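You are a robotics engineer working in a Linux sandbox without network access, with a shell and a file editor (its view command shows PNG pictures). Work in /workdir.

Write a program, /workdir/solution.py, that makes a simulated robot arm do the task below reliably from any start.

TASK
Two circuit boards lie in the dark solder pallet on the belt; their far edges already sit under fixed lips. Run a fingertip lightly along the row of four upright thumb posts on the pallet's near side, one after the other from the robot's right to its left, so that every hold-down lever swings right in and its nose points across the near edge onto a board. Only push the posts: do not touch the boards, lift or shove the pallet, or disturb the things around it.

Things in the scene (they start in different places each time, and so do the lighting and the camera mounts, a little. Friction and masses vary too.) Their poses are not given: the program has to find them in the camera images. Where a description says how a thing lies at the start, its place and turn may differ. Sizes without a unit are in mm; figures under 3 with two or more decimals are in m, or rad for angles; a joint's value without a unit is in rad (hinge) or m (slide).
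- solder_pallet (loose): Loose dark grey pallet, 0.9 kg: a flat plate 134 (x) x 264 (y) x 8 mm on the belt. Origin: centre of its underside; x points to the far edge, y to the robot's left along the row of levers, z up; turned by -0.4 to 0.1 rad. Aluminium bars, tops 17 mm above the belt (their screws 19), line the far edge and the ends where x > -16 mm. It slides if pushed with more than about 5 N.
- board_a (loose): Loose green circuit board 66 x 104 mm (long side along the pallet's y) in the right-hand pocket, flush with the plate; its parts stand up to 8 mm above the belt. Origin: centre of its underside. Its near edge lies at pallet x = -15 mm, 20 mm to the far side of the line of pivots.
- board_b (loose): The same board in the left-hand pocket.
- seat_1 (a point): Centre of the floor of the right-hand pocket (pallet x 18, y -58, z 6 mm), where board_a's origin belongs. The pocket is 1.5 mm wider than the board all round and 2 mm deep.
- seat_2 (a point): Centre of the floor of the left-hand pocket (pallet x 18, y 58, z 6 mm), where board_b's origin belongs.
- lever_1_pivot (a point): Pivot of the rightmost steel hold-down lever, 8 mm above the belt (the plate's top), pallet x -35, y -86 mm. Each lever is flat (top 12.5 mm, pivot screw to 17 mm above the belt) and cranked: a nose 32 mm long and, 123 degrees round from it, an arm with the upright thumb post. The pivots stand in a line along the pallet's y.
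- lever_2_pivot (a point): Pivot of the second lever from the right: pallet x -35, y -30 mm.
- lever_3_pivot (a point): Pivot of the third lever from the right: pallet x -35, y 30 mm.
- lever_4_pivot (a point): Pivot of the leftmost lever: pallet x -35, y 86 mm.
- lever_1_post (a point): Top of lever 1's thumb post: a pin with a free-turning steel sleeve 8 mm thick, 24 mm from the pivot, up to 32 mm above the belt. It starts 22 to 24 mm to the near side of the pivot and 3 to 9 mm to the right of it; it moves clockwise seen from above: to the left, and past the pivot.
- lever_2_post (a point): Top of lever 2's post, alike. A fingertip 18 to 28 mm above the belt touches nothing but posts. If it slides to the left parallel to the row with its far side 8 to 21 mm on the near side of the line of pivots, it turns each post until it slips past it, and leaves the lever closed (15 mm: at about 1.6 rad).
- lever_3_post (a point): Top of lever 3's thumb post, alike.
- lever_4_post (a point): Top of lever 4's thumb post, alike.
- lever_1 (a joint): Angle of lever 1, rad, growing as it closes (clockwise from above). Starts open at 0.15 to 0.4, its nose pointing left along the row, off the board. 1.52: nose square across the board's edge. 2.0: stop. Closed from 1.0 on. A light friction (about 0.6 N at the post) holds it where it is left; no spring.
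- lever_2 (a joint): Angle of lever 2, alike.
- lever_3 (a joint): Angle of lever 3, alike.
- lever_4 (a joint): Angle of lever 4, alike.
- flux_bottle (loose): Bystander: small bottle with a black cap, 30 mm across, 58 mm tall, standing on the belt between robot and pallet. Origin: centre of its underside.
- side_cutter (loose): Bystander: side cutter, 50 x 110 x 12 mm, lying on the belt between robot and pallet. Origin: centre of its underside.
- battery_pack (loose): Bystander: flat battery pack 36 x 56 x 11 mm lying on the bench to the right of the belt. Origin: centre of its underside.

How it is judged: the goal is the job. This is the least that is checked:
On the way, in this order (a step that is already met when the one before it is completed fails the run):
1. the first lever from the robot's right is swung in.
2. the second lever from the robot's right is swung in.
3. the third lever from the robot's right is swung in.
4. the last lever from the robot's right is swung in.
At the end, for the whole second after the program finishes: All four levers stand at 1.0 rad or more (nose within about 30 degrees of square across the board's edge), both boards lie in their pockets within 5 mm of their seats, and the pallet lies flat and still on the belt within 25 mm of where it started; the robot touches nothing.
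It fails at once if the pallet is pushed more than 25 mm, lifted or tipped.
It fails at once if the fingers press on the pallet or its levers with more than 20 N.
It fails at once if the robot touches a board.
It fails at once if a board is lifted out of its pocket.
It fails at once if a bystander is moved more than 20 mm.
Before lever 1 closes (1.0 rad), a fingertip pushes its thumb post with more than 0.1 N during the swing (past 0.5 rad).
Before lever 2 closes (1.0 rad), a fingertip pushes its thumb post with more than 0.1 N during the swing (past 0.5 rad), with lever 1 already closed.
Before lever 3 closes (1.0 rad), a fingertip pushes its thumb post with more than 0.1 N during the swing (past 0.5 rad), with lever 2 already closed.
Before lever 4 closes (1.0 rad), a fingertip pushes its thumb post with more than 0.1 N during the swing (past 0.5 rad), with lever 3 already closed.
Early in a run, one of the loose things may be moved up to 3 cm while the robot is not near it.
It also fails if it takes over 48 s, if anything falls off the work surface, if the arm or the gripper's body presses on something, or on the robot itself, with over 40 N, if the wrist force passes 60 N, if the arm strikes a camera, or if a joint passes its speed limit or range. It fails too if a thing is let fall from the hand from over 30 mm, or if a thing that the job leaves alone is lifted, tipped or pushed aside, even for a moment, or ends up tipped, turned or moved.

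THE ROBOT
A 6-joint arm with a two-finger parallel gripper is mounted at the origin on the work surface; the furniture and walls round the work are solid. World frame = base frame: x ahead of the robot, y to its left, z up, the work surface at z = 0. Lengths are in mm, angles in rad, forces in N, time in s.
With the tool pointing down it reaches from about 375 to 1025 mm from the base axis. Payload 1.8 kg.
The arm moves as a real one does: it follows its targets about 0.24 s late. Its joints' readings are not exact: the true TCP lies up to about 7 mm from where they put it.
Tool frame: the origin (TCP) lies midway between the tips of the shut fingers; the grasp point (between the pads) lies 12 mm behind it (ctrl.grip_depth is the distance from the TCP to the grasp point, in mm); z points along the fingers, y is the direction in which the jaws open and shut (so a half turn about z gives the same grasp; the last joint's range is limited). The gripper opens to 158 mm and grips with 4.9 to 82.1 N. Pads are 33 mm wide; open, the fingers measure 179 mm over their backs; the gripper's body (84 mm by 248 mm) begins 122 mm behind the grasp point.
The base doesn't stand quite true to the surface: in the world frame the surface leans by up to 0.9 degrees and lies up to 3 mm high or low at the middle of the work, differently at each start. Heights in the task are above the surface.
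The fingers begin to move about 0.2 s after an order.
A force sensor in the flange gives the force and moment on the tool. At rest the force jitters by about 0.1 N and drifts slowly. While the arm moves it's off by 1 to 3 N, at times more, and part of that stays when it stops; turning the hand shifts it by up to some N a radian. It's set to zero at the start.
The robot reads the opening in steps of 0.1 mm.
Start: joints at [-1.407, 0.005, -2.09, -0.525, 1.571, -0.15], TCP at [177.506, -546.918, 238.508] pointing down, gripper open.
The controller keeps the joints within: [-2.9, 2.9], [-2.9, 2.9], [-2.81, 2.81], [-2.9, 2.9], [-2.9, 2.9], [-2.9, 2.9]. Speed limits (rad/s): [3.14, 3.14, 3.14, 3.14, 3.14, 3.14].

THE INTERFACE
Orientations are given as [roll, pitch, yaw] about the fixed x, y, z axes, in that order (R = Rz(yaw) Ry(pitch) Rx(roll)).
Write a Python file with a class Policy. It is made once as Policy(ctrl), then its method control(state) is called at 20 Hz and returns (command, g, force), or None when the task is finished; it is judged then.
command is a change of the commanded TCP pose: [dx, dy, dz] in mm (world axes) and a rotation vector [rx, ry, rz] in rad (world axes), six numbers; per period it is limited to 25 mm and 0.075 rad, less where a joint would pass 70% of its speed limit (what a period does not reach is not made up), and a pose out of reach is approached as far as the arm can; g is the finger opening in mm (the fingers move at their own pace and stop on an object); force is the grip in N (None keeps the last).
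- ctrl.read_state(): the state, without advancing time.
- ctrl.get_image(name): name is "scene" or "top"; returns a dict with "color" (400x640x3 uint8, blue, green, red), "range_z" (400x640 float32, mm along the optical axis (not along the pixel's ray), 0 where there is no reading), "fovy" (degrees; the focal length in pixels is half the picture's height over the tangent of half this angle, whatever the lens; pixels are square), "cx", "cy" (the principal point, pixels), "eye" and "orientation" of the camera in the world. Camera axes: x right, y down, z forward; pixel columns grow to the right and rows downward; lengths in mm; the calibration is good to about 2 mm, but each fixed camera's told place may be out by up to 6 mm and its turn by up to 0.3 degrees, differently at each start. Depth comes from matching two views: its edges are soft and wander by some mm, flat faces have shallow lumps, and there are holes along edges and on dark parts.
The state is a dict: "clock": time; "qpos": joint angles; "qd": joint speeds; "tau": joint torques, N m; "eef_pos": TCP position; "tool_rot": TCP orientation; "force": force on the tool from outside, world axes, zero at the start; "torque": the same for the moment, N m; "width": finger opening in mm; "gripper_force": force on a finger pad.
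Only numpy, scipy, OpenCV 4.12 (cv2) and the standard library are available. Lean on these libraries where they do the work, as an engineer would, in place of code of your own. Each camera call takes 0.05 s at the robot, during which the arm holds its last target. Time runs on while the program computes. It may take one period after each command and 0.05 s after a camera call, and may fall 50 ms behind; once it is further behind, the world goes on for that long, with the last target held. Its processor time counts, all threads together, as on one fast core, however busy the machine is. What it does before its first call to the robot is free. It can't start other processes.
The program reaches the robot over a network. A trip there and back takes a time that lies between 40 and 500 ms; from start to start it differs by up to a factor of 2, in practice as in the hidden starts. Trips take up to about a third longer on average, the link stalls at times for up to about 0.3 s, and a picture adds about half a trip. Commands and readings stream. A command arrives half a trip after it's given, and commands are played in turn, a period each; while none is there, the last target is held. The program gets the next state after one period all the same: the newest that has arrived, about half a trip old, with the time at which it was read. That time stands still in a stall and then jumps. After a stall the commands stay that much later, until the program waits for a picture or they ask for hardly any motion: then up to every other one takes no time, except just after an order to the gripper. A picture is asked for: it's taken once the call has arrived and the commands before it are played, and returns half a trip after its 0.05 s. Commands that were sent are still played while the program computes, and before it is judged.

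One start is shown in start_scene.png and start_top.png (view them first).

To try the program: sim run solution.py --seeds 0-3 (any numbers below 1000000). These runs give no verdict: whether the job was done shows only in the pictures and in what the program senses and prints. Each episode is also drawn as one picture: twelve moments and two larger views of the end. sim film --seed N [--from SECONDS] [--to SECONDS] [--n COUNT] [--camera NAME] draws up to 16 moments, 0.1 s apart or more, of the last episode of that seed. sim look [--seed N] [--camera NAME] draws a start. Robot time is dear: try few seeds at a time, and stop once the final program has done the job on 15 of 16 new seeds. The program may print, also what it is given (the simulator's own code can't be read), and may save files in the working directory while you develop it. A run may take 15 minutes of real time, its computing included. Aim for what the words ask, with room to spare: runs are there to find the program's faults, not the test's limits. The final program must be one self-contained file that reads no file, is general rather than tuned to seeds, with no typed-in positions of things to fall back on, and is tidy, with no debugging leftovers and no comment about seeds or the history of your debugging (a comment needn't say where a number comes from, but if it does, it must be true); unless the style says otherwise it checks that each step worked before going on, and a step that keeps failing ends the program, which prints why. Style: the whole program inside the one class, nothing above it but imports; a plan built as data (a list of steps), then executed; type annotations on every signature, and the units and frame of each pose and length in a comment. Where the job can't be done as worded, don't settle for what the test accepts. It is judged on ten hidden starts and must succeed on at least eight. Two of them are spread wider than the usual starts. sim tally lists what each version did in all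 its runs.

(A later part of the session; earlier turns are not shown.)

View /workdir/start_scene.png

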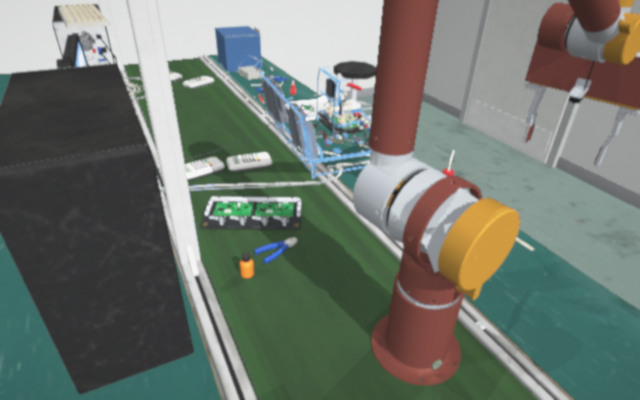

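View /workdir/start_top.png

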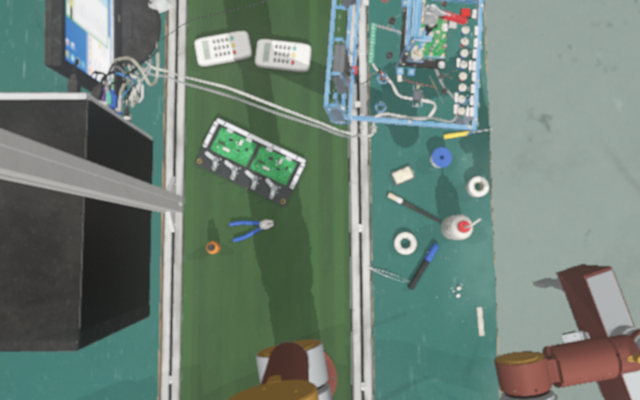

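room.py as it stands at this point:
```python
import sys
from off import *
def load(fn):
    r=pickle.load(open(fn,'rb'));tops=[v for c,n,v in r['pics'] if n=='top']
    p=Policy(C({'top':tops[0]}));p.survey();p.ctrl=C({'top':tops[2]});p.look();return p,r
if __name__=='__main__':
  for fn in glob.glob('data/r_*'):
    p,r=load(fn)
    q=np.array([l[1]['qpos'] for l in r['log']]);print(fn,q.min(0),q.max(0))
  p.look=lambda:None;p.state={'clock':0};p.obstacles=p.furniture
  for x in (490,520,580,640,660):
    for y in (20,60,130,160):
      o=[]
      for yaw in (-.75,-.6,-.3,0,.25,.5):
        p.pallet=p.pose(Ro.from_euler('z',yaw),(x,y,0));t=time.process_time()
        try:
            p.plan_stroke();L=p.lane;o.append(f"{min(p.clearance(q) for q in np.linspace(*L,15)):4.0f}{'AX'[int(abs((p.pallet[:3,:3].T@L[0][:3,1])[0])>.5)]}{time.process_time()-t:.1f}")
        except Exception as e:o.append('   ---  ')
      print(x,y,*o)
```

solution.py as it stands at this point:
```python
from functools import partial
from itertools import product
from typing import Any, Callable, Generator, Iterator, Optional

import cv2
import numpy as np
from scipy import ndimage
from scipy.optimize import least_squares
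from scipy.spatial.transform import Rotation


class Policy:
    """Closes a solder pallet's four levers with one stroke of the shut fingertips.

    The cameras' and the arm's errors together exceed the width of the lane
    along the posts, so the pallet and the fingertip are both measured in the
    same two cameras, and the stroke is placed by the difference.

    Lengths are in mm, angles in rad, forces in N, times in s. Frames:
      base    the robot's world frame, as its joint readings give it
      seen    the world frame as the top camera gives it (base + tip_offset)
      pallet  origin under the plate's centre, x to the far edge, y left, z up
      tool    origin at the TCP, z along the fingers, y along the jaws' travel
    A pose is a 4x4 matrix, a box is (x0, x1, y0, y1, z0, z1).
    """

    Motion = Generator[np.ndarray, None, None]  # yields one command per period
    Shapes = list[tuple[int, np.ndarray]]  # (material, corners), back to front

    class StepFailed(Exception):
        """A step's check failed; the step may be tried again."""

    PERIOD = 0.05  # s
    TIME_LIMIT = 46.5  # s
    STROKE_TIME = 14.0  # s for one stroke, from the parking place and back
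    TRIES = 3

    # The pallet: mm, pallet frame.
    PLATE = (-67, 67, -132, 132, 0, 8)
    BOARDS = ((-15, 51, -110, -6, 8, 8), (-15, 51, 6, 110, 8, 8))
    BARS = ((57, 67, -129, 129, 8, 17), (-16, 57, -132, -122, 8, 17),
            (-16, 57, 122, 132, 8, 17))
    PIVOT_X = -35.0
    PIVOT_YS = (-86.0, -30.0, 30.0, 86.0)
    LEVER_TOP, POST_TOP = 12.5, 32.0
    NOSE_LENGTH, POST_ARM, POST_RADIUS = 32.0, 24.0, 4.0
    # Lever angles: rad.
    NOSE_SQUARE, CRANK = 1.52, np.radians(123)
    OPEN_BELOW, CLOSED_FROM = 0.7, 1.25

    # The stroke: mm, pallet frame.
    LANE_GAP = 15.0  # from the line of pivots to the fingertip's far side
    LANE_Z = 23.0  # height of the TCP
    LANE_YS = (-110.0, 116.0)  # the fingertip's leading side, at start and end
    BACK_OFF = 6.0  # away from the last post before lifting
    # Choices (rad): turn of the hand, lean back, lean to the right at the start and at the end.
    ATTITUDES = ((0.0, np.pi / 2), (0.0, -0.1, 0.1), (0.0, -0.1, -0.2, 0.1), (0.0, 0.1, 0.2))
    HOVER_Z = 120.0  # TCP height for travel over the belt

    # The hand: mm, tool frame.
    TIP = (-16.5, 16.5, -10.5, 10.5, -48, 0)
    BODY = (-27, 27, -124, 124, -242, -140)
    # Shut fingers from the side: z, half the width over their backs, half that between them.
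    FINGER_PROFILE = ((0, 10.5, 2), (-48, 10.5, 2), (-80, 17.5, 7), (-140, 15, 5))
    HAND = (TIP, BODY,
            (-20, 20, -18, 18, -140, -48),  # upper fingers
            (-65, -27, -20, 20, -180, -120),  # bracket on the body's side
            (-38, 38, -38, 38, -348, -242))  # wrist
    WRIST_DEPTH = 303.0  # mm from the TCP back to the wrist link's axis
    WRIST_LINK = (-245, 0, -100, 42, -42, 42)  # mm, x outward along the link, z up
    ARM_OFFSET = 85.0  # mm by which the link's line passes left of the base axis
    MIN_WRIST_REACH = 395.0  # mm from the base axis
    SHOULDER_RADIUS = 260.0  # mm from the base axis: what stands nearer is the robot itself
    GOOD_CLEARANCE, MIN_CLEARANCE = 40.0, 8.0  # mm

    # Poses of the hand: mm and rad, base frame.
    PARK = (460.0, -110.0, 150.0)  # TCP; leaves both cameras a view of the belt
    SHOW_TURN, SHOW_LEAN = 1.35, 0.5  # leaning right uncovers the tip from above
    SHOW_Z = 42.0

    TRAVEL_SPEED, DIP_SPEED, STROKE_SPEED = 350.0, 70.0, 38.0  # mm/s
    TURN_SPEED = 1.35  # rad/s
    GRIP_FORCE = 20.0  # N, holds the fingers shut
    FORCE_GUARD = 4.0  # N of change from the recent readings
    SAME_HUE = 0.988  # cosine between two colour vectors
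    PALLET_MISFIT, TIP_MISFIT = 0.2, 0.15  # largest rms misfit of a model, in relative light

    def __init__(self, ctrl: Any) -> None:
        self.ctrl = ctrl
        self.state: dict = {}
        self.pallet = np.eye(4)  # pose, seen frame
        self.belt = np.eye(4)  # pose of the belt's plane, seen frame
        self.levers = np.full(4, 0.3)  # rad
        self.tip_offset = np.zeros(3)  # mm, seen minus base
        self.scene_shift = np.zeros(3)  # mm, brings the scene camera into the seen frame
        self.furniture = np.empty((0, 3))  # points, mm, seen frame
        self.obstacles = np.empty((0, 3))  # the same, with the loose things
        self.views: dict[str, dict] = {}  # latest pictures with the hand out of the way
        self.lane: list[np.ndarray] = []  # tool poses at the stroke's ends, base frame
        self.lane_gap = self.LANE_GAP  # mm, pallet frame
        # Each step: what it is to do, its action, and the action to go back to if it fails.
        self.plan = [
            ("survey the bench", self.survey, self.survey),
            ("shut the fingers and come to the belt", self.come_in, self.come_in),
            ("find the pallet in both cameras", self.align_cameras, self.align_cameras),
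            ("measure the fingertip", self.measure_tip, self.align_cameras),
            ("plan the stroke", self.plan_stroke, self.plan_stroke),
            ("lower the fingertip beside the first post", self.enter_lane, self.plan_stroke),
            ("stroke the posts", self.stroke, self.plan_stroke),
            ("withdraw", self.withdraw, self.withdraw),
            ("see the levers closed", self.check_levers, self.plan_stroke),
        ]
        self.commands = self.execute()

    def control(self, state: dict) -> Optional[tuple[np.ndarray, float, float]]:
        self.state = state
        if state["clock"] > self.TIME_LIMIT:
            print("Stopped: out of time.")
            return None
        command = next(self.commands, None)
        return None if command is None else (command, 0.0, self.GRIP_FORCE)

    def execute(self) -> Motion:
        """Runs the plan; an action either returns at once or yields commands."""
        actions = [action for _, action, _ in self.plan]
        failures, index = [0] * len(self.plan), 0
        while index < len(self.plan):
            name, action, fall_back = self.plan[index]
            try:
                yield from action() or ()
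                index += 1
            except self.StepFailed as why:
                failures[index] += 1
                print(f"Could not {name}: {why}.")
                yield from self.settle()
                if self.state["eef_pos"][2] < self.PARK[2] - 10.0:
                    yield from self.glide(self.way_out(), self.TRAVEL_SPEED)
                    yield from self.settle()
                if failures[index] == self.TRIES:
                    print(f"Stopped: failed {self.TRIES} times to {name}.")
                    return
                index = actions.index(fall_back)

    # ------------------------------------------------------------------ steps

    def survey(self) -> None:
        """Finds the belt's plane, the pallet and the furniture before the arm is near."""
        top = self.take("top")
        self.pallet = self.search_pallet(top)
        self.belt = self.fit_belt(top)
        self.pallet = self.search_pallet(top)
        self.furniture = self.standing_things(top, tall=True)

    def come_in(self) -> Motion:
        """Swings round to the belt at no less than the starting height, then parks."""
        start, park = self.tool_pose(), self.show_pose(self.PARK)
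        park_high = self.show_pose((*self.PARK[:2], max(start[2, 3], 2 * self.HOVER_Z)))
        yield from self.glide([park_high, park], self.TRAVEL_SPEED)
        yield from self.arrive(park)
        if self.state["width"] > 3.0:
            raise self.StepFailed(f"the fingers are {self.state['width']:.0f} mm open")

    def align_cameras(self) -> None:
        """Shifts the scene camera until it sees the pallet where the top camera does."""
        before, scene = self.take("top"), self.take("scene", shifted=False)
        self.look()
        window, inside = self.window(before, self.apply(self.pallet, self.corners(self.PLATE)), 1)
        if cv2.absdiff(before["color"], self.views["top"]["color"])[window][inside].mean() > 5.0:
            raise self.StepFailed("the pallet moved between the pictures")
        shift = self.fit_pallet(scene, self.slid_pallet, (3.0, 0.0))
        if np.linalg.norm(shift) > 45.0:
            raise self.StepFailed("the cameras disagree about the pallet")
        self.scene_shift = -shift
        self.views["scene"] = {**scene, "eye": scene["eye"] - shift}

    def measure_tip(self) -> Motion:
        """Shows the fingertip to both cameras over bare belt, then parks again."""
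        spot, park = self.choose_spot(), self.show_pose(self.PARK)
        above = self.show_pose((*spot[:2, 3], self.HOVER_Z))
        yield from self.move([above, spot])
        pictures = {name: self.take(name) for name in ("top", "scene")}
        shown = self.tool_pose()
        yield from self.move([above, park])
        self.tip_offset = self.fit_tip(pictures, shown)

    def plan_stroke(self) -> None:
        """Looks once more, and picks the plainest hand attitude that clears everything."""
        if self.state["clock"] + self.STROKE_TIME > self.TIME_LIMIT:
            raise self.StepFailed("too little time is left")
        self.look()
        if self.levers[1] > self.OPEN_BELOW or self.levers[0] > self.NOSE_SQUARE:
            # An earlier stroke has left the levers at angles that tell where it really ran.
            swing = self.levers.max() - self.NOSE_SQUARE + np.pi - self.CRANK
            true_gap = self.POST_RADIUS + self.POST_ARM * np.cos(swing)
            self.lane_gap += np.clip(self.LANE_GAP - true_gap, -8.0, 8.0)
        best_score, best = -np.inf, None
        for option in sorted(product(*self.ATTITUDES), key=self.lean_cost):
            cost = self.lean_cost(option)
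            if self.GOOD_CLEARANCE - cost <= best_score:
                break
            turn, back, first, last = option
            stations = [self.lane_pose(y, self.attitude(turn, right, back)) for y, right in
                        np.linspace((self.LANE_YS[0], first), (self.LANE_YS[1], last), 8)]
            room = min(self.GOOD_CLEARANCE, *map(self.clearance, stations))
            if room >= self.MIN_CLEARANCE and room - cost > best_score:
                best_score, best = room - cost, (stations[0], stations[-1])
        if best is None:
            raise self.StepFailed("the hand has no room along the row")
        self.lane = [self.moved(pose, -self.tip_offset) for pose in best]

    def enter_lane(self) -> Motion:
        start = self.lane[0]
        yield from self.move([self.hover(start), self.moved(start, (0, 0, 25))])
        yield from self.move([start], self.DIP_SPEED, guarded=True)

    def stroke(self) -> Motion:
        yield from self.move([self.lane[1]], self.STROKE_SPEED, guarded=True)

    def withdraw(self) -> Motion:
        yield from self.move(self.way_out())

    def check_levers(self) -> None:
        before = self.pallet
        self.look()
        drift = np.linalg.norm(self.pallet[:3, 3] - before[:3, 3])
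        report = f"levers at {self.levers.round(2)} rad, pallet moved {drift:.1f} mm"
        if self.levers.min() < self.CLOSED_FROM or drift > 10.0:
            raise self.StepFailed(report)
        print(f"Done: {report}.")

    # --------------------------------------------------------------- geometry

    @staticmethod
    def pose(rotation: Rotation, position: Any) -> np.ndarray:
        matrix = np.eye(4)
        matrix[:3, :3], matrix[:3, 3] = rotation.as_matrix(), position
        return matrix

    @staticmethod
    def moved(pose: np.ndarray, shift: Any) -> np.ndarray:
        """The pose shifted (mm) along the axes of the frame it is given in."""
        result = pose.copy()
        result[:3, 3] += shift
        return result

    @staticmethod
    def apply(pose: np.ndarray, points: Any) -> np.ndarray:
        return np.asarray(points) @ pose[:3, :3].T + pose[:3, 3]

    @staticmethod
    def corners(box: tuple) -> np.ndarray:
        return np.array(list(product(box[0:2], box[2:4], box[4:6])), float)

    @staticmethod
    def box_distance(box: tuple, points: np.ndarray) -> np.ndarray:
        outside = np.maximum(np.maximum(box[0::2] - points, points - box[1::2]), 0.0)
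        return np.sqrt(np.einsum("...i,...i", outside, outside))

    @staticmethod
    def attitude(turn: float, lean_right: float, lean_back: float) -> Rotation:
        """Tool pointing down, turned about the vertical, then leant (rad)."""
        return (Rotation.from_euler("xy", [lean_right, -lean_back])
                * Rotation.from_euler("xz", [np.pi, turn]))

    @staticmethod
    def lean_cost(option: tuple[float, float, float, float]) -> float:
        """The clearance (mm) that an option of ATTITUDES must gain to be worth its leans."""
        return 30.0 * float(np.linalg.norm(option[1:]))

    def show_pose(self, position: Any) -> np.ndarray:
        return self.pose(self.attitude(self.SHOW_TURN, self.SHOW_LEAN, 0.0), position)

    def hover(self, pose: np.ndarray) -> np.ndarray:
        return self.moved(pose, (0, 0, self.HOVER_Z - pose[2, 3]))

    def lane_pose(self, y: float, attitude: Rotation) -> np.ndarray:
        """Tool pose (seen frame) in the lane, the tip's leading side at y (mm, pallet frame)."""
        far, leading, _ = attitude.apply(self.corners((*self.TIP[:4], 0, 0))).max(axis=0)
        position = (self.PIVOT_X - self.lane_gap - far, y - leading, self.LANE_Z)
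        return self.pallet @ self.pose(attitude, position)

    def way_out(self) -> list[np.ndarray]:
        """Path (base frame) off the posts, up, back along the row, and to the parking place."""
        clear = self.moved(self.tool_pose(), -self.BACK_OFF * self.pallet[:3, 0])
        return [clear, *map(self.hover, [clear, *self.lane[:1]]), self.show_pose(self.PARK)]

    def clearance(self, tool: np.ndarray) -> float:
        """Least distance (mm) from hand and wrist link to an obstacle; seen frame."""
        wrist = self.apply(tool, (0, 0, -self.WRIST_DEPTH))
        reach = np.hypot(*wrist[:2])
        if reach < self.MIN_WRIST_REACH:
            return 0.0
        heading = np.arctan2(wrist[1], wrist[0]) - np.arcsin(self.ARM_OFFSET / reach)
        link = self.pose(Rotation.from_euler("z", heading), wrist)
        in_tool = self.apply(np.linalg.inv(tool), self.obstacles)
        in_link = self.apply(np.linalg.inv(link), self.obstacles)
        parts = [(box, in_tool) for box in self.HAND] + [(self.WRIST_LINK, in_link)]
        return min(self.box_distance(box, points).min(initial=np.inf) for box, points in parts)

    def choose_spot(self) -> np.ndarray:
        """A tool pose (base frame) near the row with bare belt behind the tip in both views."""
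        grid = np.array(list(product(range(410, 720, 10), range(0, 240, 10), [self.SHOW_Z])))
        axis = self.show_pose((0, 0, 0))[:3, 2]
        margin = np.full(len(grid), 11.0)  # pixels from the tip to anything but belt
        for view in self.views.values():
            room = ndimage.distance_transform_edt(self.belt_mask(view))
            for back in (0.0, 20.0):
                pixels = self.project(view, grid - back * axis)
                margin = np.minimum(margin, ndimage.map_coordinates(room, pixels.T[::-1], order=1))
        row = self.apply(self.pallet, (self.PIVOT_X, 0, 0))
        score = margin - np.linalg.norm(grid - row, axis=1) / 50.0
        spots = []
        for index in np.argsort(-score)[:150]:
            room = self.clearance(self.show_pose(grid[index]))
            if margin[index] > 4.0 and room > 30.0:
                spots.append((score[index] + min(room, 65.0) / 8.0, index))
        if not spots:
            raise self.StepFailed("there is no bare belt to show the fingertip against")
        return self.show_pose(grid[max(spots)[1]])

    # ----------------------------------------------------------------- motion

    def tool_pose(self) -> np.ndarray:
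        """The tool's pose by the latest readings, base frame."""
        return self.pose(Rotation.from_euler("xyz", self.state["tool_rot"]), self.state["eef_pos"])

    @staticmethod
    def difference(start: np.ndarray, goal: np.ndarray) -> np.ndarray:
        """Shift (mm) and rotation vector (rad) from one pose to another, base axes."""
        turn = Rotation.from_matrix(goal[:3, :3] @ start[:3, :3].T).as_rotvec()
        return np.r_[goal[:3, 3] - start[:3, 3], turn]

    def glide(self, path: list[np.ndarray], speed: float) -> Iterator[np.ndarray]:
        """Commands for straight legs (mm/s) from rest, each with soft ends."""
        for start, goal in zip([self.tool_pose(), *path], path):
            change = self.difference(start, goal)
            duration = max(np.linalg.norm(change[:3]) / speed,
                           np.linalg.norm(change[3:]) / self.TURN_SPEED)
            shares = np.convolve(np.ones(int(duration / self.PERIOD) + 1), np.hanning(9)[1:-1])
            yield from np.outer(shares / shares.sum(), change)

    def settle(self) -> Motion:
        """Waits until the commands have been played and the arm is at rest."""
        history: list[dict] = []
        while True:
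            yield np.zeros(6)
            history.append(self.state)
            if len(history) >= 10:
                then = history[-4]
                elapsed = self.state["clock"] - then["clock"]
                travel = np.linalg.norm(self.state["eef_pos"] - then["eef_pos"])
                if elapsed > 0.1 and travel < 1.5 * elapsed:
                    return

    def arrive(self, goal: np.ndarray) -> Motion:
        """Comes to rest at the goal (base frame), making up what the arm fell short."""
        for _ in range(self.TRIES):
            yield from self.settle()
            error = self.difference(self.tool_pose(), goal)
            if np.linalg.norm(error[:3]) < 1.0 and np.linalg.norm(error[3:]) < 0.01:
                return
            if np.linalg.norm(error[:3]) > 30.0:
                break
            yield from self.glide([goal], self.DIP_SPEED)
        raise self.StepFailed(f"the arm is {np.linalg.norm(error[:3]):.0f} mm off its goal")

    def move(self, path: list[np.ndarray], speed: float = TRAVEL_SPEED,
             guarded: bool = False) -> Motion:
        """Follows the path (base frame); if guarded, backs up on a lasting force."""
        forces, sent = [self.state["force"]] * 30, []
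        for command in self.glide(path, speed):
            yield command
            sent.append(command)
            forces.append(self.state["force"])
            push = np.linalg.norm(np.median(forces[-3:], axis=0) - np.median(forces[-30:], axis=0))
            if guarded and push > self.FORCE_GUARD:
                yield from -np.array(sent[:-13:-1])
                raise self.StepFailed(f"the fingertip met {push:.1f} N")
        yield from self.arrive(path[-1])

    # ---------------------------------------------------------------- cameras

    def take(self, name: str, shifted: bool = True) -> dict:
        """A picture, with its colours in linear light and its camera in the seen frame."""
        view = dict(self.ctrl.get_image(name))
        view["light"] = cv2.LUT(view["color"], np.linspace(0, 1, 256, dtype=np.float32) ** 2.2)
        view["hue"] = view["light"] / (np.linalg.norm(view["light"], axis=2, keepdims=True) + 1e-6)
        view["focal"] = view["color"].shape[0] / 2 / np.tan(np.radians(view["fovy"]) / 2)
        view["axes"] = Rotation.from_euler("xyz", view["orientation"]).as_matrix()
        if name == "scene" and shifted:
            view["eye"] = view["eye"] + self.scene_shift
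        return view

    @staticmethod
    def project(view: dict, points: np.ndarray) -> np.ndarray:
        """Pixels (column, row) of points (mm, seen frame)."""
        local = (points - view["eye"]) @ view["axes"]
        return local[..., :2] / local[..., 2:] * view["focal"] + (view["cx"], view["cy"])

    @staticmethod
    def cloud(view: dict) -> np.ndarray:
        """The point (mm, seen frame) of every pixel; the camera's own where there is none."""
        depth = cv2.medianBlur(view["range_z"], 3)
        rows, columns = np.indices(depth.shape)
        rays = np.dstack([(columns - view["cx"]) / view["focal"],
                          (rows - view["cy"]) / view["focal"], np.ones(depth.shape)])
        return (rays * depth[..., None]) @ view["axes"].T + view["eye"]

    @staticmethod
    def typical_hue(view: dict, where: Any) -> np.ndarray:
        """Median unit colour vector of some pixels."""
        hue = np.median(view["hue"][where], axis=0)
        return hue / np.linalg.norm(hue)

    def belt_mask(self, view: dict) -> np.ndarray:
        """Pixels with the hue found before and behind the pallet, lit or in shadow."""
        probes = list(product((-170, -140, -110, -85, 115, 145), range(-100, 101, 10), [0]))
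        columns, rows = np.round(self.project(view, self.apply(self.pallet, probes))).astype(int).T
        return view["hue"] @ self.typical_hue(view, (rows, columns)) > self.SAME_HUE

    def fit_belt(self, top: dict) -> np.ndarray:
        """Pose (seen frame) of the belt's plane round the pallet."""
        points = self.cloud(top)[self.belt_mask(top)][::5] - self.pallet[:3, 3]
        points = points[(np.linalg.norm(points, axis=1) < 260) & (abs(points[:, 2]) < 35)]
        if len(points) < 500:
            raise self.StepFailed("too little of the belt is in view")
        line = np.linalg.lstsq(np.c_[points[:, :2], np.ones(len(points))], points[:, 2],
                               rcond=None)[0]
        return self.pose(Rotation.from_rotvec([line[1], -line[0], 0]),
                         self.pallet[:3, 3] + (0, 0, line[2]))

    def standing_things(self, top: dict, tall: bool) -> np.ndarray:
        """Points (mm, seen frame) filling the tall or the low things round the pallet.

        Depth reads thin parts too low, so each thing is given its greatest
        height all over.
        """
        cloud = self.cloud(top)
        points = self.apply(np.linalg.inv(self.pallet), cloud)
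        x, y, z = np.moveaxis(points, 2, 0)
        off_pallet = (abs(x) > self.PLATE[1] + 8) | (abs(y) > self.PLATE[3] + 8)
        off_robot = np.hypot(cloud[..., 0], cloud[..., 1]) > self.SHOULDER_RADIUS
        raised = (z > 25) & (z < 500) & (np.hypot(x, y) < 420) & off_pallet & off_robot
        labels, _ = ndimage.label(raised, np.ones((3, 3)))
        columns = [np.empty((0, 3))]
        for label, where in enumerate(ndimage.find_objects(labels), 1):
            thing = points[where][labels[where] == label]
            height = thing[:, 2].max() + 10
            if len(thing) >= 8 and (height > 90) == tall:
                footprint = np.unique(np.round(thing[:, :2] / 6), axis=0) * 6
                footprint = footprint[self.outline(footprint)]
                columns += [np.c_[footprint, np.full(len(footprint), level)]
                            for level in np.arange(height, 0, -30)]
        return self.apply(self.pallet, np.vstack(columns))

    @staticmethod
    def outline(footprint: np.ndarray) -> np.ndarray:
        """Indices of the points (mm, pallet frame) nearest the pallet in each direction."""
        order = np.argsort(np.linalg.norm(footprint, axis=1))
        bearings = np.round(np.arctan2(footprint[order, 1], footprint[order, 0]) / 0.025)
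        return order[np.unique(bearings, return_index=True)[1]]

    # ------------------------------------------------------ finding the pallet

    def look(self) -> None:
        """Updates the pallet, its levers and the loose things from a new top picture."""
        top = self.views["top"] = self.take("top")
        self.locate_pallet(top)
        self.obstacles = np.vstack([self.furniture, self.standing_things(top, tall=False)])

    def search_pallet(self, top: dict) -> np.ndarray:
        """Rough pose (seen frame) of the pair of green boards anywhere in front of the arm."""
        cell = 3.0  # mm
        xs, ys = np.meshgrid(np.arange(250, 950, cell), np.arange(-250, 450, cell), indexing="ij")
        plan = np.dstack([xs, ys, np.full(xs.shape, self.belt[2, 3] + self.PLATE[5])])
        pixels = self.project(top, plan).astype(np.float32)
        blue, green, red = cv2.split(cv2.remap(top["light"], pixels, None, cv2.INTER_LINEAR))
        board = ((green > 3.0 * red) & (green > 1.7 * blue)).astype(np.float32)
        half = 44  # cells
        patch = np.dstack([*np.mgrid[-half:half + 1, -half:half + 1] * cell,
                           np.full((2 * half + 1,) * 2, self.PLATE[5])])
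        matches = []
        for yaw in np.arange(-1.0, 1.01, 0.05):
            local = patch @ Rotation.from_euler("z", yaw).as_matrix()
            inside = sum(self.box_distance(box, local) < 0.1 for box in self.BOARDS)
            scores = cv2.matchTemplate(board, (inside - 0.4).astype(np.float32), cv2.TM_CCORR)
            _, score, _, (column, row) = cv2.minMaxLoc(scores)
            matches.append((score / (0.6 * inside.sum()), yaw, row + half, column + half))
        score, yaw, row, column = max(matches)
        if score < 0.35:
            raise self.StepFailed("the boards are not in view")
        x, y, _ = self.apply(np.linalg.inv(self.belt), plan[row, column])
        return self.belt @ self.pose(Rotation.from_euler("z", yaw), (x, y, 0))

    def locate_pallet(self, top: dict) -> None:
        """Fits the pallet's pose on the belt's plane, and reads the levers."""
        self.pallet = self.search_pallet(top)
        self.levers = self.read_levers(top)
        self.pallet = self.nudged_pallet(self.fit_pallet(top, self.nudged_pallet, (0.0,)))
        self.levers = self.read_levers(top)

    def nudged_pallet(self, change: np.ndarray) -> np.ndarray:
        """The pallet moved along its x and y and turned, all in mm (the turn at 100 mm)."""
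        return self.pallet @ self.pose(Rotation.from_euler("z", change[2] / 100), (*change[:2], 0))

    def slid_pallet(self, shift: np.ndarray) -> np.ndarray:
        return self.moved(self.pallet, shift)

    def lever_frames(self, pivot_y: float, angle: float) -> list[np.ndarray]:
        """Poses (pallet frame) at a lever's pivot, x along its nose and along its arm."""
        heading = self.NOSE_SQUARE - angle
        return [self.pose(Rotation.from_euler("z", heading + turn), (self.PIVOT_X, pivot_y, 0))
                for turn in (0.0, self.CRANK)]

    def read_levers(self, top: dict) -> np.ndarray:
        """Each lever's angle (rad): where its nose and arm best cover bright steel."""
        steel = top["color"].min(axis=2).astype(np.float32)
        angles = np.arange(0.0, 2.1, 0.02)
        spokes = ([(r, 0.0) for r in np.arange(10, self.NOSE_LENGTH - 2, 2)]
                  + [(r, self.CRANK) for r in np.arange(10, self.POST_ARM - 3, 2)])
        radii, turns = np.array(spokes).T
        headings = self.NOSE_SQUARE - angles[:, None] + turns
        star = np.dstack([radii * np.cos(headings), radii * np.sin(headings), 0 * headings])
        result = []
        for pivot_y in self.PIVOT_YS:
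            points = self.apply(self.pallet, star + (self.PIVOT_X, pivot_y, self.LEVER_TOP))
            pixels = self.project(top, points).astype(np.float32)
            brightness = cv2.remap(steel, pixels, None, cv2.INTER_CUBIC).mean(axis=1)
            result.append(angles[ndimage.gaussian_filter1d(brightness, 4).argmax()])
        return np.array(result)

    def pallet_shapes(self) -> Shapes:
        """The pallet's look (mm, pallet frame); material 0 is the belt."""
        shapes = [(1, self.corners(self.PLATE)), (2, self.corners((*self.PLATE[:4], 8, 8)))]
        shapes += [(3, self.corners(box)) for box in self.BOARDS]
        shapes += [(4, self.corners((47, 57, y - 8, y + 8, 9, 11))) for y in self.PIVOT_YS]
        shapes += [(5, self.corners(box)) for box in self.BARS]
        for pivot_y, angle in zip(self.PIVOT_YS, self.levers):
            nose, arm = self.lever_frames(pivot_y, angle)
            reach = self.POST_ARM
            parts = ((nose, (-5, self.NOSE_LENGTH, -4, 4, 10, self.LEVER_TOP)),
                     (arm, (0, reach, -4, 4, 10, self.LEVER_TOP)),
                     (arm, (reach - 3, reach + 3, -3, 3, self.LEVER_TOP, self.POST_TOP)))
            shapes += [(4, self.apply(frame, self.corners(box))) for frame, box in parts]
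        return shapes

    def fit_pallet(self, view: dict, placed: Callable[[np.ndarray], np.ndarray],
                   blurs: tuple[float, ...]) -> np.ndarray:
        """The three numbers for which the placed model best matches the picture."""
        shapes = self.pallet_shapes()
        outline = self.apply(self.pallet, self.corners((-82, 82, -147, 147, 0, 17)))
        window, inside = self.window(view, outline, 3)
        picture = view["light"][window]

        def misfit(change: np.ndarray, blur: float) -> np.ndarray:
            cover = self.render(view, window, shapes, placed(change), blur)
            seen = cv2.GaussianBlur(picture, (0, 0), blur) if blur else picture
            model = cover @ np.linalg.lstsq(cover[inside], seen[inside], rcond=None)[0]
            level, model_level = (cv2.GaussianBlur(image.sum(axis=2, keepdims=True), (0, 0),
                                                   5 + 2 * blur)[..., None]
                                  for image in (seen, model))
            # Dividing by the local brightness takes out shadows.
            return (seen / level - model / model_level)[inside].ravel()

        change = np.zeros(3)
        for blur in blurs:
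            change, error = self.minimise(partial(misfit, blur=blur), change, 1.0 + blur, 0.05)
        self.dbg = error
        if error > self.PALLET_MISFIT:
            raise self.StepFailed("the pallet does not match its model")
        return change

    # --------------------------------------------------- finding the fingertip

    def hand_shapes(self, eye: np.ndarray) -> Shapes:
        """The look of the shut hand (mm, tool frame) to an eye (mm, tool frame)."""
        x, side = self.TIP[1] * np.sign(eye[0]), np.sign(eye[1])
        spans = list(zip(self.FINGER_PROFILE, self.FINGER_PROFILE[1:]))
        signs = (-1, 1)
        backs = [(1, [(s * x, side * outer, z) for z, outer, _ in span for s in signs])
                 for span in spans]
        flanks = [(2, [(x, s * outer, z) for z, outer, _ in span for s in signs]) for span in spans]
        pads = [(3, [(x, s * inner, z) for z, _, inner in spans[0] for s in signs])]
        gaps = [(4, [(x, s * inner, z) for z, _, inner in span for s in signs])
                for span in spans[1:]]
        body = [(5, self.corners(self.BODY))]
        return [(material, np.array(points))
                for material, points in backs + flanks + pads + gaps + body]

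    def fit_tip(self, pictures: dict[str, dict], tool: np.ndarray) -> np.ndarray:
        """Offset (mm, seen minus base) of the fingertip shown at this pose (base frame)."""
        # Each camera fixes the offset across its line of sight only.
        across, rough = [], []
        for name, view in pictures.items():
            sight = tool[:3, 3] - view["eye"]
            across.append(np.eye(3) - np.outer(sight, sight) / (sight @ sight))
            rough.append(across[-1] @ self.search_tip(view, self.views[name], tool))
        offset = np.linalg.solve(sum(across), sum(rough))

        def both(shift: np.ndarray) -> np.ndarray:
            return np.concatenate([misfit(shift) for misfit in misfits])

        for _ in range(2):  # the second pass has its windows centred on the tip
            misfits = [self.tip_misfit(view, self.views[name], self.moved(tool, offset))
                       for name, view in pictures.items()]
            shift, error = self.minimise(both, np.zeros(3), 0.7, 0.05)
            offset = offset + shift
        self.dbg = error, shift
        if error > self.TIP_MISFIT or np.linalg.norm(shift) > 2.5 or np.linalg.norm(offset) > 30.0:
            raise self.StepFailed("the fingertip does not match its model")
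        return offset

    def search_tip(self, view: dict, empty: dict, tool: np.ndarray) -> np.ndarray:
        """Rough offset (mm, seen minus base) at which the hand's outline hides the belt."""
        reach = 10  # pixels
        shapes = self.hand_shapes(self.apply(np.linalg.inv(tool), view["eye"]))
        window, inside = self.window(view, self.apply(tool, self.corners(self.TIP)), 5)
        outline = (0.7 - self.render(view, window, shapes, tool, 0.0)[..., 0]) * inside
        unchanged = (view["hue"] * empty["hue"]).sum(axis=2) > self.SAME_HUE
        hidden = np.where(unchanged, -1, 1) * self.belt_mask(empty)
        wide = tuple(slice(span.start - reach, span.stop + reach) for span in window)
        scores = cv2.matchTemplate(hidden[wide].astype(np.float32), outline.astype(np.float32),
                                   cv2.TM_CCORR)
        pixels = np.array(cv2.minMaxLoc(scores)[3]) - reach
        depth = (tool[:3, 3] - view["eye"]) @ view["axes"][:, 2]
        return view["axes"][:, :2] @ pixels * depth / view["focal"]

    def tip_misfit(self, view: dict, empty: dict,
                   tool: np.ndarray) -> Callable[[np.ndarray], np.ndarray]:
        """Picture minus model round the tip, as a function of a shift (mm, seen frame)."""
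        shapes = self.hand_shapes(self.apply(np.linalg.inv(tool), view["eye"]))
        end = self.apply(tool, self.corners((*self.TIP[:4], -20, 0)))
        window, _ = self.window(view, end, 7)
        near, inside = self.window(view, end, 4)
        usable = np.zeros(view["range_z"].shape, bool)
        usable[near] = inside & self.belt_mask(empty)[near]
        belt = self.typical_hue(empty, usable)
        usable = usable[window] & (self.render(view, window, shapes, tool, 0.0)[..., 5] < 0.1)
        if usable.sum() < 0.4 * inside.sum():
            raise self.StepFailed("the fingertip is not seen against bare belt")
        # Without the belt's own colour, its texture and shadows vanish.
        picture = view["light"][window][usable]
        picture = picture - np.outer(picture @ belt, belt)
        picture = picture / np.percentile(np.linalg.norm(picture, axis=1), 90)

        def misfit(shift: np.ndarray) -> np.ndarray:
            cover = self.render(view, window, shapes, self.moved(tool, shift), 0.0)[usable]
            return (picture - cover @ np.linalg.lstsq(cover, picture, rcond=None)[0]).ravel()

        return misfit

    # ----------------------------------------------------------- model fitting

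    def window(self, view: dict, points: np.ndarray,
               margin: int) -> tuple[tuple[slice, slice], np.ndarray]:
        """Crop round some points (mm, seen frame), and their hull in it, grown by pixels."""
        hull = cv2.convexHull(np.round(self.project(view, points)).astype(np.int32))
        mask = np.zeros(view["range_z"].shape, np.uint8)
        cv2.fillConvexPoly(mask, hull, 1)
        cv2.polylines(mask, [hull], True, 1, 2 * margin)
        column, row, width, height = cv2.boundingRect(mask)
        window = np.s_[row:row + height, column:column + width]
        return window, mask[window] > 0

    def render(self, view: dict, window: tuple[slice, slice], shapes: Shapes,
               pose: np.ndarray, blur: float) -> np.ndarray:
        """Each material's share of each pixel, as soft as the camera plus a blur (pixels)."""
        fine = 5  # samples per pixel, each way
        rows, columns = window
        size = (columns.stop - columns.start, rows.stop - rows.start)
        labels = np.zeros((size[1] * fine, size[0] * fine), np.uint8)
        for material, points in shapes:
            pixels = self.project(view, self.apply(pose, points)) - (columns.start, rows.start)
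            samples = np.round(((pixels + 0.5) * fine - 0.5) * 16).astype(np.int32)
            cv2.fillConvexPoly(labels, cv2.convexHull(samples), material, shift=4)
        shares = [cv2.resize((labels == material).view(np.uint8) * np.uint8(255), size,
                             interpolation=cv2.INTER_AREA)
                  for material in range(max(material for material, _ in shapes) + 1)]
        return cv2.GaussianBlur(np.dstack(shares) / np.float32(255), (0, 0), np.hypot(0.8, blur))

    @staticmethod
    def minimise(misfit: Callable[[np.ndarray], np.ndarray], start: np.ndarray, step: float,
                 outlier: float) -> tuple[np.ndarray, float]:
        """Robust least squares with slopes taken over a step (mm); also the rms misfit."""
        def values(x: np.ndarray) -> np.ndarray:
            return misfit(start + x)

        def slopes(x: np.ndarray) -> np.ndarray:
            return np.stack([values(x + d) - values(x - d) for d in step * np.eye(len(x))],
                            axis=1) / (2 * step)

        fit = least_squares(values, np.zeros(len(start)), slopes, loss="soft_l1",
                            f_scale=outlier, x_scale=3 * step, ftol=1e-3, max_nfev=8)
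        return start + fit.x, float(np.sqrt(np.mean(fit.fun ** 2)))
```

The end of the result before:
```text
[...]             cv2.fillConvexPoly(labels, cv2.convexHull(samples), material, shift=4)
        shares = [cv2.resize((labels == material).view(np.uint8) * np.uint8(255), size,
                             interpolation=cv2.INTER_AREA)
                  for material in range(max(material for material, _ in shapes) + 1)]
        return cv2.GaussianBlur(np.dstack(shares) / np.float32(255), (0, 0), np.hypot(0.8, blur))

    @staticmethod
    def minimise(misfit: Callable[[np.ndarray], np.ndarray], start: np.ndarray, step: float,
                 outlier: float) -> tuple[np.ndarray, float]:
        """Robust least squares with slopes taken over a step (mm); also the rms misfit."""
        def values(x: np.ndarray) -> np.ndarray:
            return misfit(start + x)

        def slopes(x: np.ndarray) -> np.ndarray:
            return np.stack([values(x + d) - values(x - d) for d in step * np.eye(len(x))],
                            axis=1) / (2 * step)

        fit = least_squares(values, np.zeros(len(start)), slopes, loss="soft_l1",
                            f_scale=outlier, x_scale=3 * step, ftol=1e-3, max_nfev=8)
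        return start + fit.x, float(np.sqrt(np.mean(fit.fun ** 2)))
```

```bash
cd /workdir; python3 - <<'E'
s=open('solution.py').read()
def rep(a,b):
    global s
    assert s.count(a)==1,(a,s.count(a)); s=s.replace(a,b)
rep("        self.dbg = error\n","");rep("        self.dbg = error, shift\n","")
rep("TIME_LIMIT = 46.5","TIME_LIMIT = 46.0")
rep("# s for one stroke, from the parking place and back","# s from the parking place until the fingertip is clear again")
rep("LANE_GAP = 15.0","LANE_GAP = 15.5")
rep("    HOVER_Z = 120.0  # TCP height for travel over the belt\n","")
rep("(460.0, -110.0, 150.0)","(460.0, -110.0, 160.0)")
rep("    SHOW_Z = 42.0\n","    SHOW_Z = 42.0  # TCP height at which the tip is measured\n    HOVER_Z, SWING_Z = 140.0, 250.0  # TCP heights for travel over the belt and over the bench\n")
rep("    SAME_HUE =","    BLOCKED_FORCE = 12.0  # N, more than the sensor drifts\n    SAME_HUE =")
rep('''        """Swings round to the belt at no less than the starting height, then parks."""
        start, park = self.tool_pose(), self.show_pose(self.PARK)
        park_high = self.show_pose((*self.PARK[:2], max(start[2, 3], 2 * self.HOVER_Z)))
        yield from self.glide([park_high, park], self.TRAVEL_SPEED)
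        yield from self.arrive(park)
''','''        """Swings round to the belt, high over the bench, and parks."""
        yield from self.move([self.show_pose((*self.PARK[:2], self.SWING_Z)),
                              self.show_pose(self.PARK)])
''')
a=s.index('        before, scene = self.take');b=s.index('    def measure_tip')
s=s[:a]+'''        before, scene = self.take("top"), self.take("scene")
        self.look()
        self.check_unmoved(before)
        shift = self.fit_pallet(scene, partial(self.moved, self.pallet), (3.0, 0.0))  # mm, seen
        if np.linalg.norm(shift) > 45.0:
            raise self.StepFailed("the cameras disagree about the pallet")
        self.scene_shift = self.scene_shift - shift
        self.views["scene"] = {**scene, "eye": scene["eye"] - shift}

'''+s[b:]
rep('''    def slid_pallet(self, shift: np.ndarray) -> np.ndarray:
        return self.moved(self.pallet, shift)

''','')
rep("def take(self, name: str, shifted: bool = True)","def take(self, name: str)")
rep('if name == "scene" and shifted:','if name == "scene":')
rep('''        start = self.lane[0]
        yield from self.move([self.hover(start), self.moved(start, (0, 0, 25))])
''','''        """Stops above the posts for a last look at the pallet, then dips into the lane."""
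        start = self.lane[0]  # base frame
        yield from self.move([self.hover(start), self.moved(start, (0, 0, self.POST_TOP))])
        self.check_unmoved(self.take("top"))
''')
rep('''        blue, green, red = cv2.split(cv2.remap(top["light"], pixels, None, cv2.INTER_LINEAR))
        board = ((green > 3.0 * red) & (green > 1.7 * blue)).astype(np.float32)
''','''        board = cv2.remap(self.board_mask(top).astype(np.float32), pixels, None, cv2.INTER_LINEAR)
''')
rep('''    def fit_belt(''','''    @staticmethod
    def board_mask(view: dict) -> np.ndarray:
        """Pixels of the boards' green, which is purer than the belt's."""
        blue, green, red = cv2.split(view["light"])
        return (green > 3.0 * red) & (green > 1.7 * blue)

    def fit_belt(''')
rep('''    def search_pallet(''','''    def check_unmoved(self, top: dict) -> None:
        """Fails if a top picture shows board where the latest look saw none."""
        window, inside = self.window(top, self.apply(self.pallet, self.corners(self.PLATE)), 10)
        shown = self.board_mask(top)[window] & inside
        known = ndimage.binary_dilation(self.board_mask(self.views["top"])[window])
        if (shown & ~known).sum() > 0.03 * shown.sum():
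            raise self.StepFailed("the pallet has moved")

    def search_pallet(''')
rep('''            if np.linalg.norm(error[:3]) > 30.0:
''','''            blocked = np.linalg.norm(self.state["force"]) > self.BLOCKED_FORCE
            if blocked or np.linalg.norm(error[:3]) > 30.0:
''')
a=s.index('        raised = (z > 25)');b=s.index('                footprint = np.unique')
s=s[:a]+'''        raised = (z > 25) & (top["range_z"] > 0) & (z < top["eye"][2] - 100) & off_pallet
        # Growing the blobs joins stray readings along an edge to the thing they belong to.
        labels = ndimage.label(cv2.dilate(raised.view(np.uint8), np.ones((7, 7))))[0]
        labels[~(raised & off_robot & (np.hypot(x, y) < 420))] = 0
        columns = [np.empty((0, 3))]
        for label in np.flatnonzero(np.bincount(labels.ravel())[1:] >= 8) + 1:
            thing = points[labels == label]
            height = min(thing[:, 2].max() + 10, 500)
            if (height > 90) == tall:
                thing = thing[thing[:, 2] < 500]
'''+s[b:]
open('solution.py','w').write(s)
E
cat > t2.py <<'E'
from room import *
import room
tiles=[]
for fn in sorted(glob.glob('data/r_*')):
    p,r=load(fn);low=p.obstacles[len(p.furniture):]
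    im=p.views['top']['color'].copy()
    for q,c in((p.furniture,(0,0,255)),(low,(255,0,255))):
        for u in p.project(p.views['top'],q*(1,1,0)): cv2.circle(im,tuple(u.round().astype(int).tolist()),1,c,-1)
    tiles.append(im[:330,100:500])
    def ratio(top):
        w,i=p.window(top,p.apply(p.pallet,p.corners(p.PLATE)),10);sh=p.board_mask(top)[w]&i
        from scipy import ndimage
        return round(float((sh&~ndimage.binary_dilation(p.board_mask(p.views['top'])[w])).sum()/max(sh.sum(),1)),3),int(sh.sum())
    tops=[v for c,n,v in r['pics'] if n=='top'][:5];o=[]
    for v in tops: p.ctrl=C({'top':v});o.append(ratio(p.take('top')))
    for k in(1,2,3): p.ctrl=C({'top':{**tops[2],'color':np.roll(tops[2]['color'],k,0)}});o.append(ratio(p.take('top'))[0])
    print(fn,len(p.furniture),len(low),o)
cv2.imwrite('a.png',np.vstack([np.hstack(tiles[i:i+3]) for i in(0,3)]))
base=pickle.load(open('data/p0_877.pkl','rb'))['top'][0]
for i in range(1,31):
    p=Policy(C({'top':{**base,'color':cv2.imread(f'pics/look_{i}.png')}}));t=p.take('top')
    try: p.locate_pallet(t)
    except Exception as e: print(e)
    w,m=p.window(t,p.apply(p.pallet,p.corners((-10,45,-105,105,8,8))),1);l=t['light'][w][m]
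    print(i+3,pp(p.pallet)[[0,1,5]],p.levers,p.board_mask(t)[w][m].mean().round(2),np.median(l[:,1]/l[:,2]).round(1),np.median(l[:,1]/l[:,0]).round(1), 'belt',p.board_mask(t)[p.belt_mask(t)].mean().round(3))
E
python3 t2.py
```

View /workdir/a.png

```text
data/r_289.13.pkl 1444 88 [(0.0, 1614), (0.0, 1598), (0.0, 1599), (0.0, 1607), (0.0, 1599), 0.0, 0.063, 0.123]
data/r_314.70.pkl 1479 96 [(0.0, 1667), (0.0, 1666), (0.0, 1669), (0.0, 1663), (0.0, 1669), 0.0, 0.073, 0.143]
data/r_332.83.pkl 1418 90 [(0.0, 1666), (0.0, 1668), (0.0, 1667), (0.0, 1667), (0.0, 1673), 0.0, 0.065, 0.127]
data/r_349.50.pkl 1455 70 [(0.0, 1629), (0.0, 1615), (0.0, 1616), (0.0, 1614), (0.0, 1615), 0.0, 0.064, 0.127]
data/r_355.30.pkl 1470 123 [(0.0, 1704), (0.0, 1698), (0.0, 1699), (0.0, 1709), (0.0, 1693), 0.0, 0.068, 0.131]
data/r_356.24.pkl 1413 101 [(0.0, 1533), (0.0, 1522), (0.0, 1523), (0.0, 1322), (0.0, 1526), 0.0, 0.069, 0.137]
4 [508.6   72.04   2.07] [0.28 0.38 0.44 0.28] 0.81 5.0 2.6 belt 0.0
5 [533.2   67.81 -51.77] [0.36 0.48 0.5  0.5 ] 0.78 4.8 2.6 belt 0.0
6 [555.63 109.03 -38.46] [0.22 0.44 0.42 0.38] 0.78 4.7 2.5 belt 0.0
7 [632.56 114.51  -3.49] [0.2  0.24 0.28 0.28] 0.81 5.4 2.7 belt 0.001
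8 [466.26  91.49  16.64] [0.26 0.26 0.4  0.3 ] 0.79 4.8 2.7 belt 0.0
9 [567.95  48.34 -19.36] [0.26 0.44 0.48 0.42] 0.77 4.8 2.6 belt 0.0
10 [522.89  95.35   2.36] [0.36 0.4  0.44 0.48] 0.72 4.0 2.4 belt 0.0
11 [570.71 100.73 -48.67] [0.34 0.24 0.2  0.38] 0.78 5.1 2.6 belt 0.0
12 [525.31  76.01 -54.39] [0.28 0.26 0.32 0.32] 0.75 4.8 2.5 belt 0.0
13 [572.58  90.07 -60.94] [0.2  0.28 0.36 0.26] 0.74 4.3 2.4 belt 0.0
14 [486.52 111.86 -10.82] [0.32 0.32 0.28 0.32] 0.78 4.9 2.6 belt 0.0
15 [495.79  69.34 -45.69] [0.3  0.4  0.16 0.38] 0.78 4.5 2.5 belt 0.0
16 [574.38  76.48  -7.13] [0.26 0.38 0.48 0.5 ] 0.81 5.1 2.6 belt 0.0
17 [594.    38.67 -39.12] [0.18 0.4  0.36 0.16] 0.77 4.5 2.7 belt 0.0
18 [555.46 110.3  -52.46] [0.46 0.5  0.52 0.28] 0.77 4.8 2.6 belt 0.0
19 [579.61  98.4  -23.68] [0.34 0.38 0.42 0.42] 0.74 4.4 2.5 belt 0.0
20 [530.81 117.51   9.99] [0.24 0.18 0.16 0.36] 0.78 5.0 2.6 belt 0.0
21 [572.97  73.74 -36.23] [0.46 0.26 0.42 0.42] 0.75 4.2 2.4 belt 0.0
22 [491.29 115.07  41.29] [0.36 0.32 0.28 0.42] 0.79 4.9 2.6 belt 0.0
23 [519.3  133.07 -62.78] [0.26 0.36 0.3  0.32] 0.77 5.1 2.8 belt 0.0
24 [603.6  123.94   3.1 ] [0.38 0.18 0.36 0.32] 0.81 5.1 2.6 belt 0.0
25 [544.69  99.11 -53.45] [0.32 0.42 0.26 0.36] 0.76 4.4 2.5 belt 0.0
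26 [600.07  95.04 -24.23] [0.44 0.34 0.22 0.2 ] 0.77 4.8 2.5 belt 0.0
27 [523.03  94.62 -35.82] [0.44 0.46 0.32 0.32] 0.8 5.3 2.7 belt 0.0
28 [470.23 115.04   3.29] [0.38 0.18 0.42 0.28] 0.79 5.1 2.5 belt 0.001
29 [556.69  65.44 -16.79] [0.42 0.42 0.38 0.28] 0.78 4.9 2.6 belt 0.0
30 [543.53  86.2  -23.56] [0.44 0.32 0.32 0.36] 0.78 4.7 2.5 belt 0.0
31 [579.75  90.76   3.92] [0.38 0.26 0.32 0.24] 0.78 5.0 2.6 belt 0.0
32 [590.02 112.53 -18.58] [0.32 0.42 0.28 0.32] 0.82 5.5 2.6 belt 0.001
33 [539.39  97.84   6.26] [0.26 0.32 0.22 0.42] 0.81 5.2 2.5 belt 0.001
```

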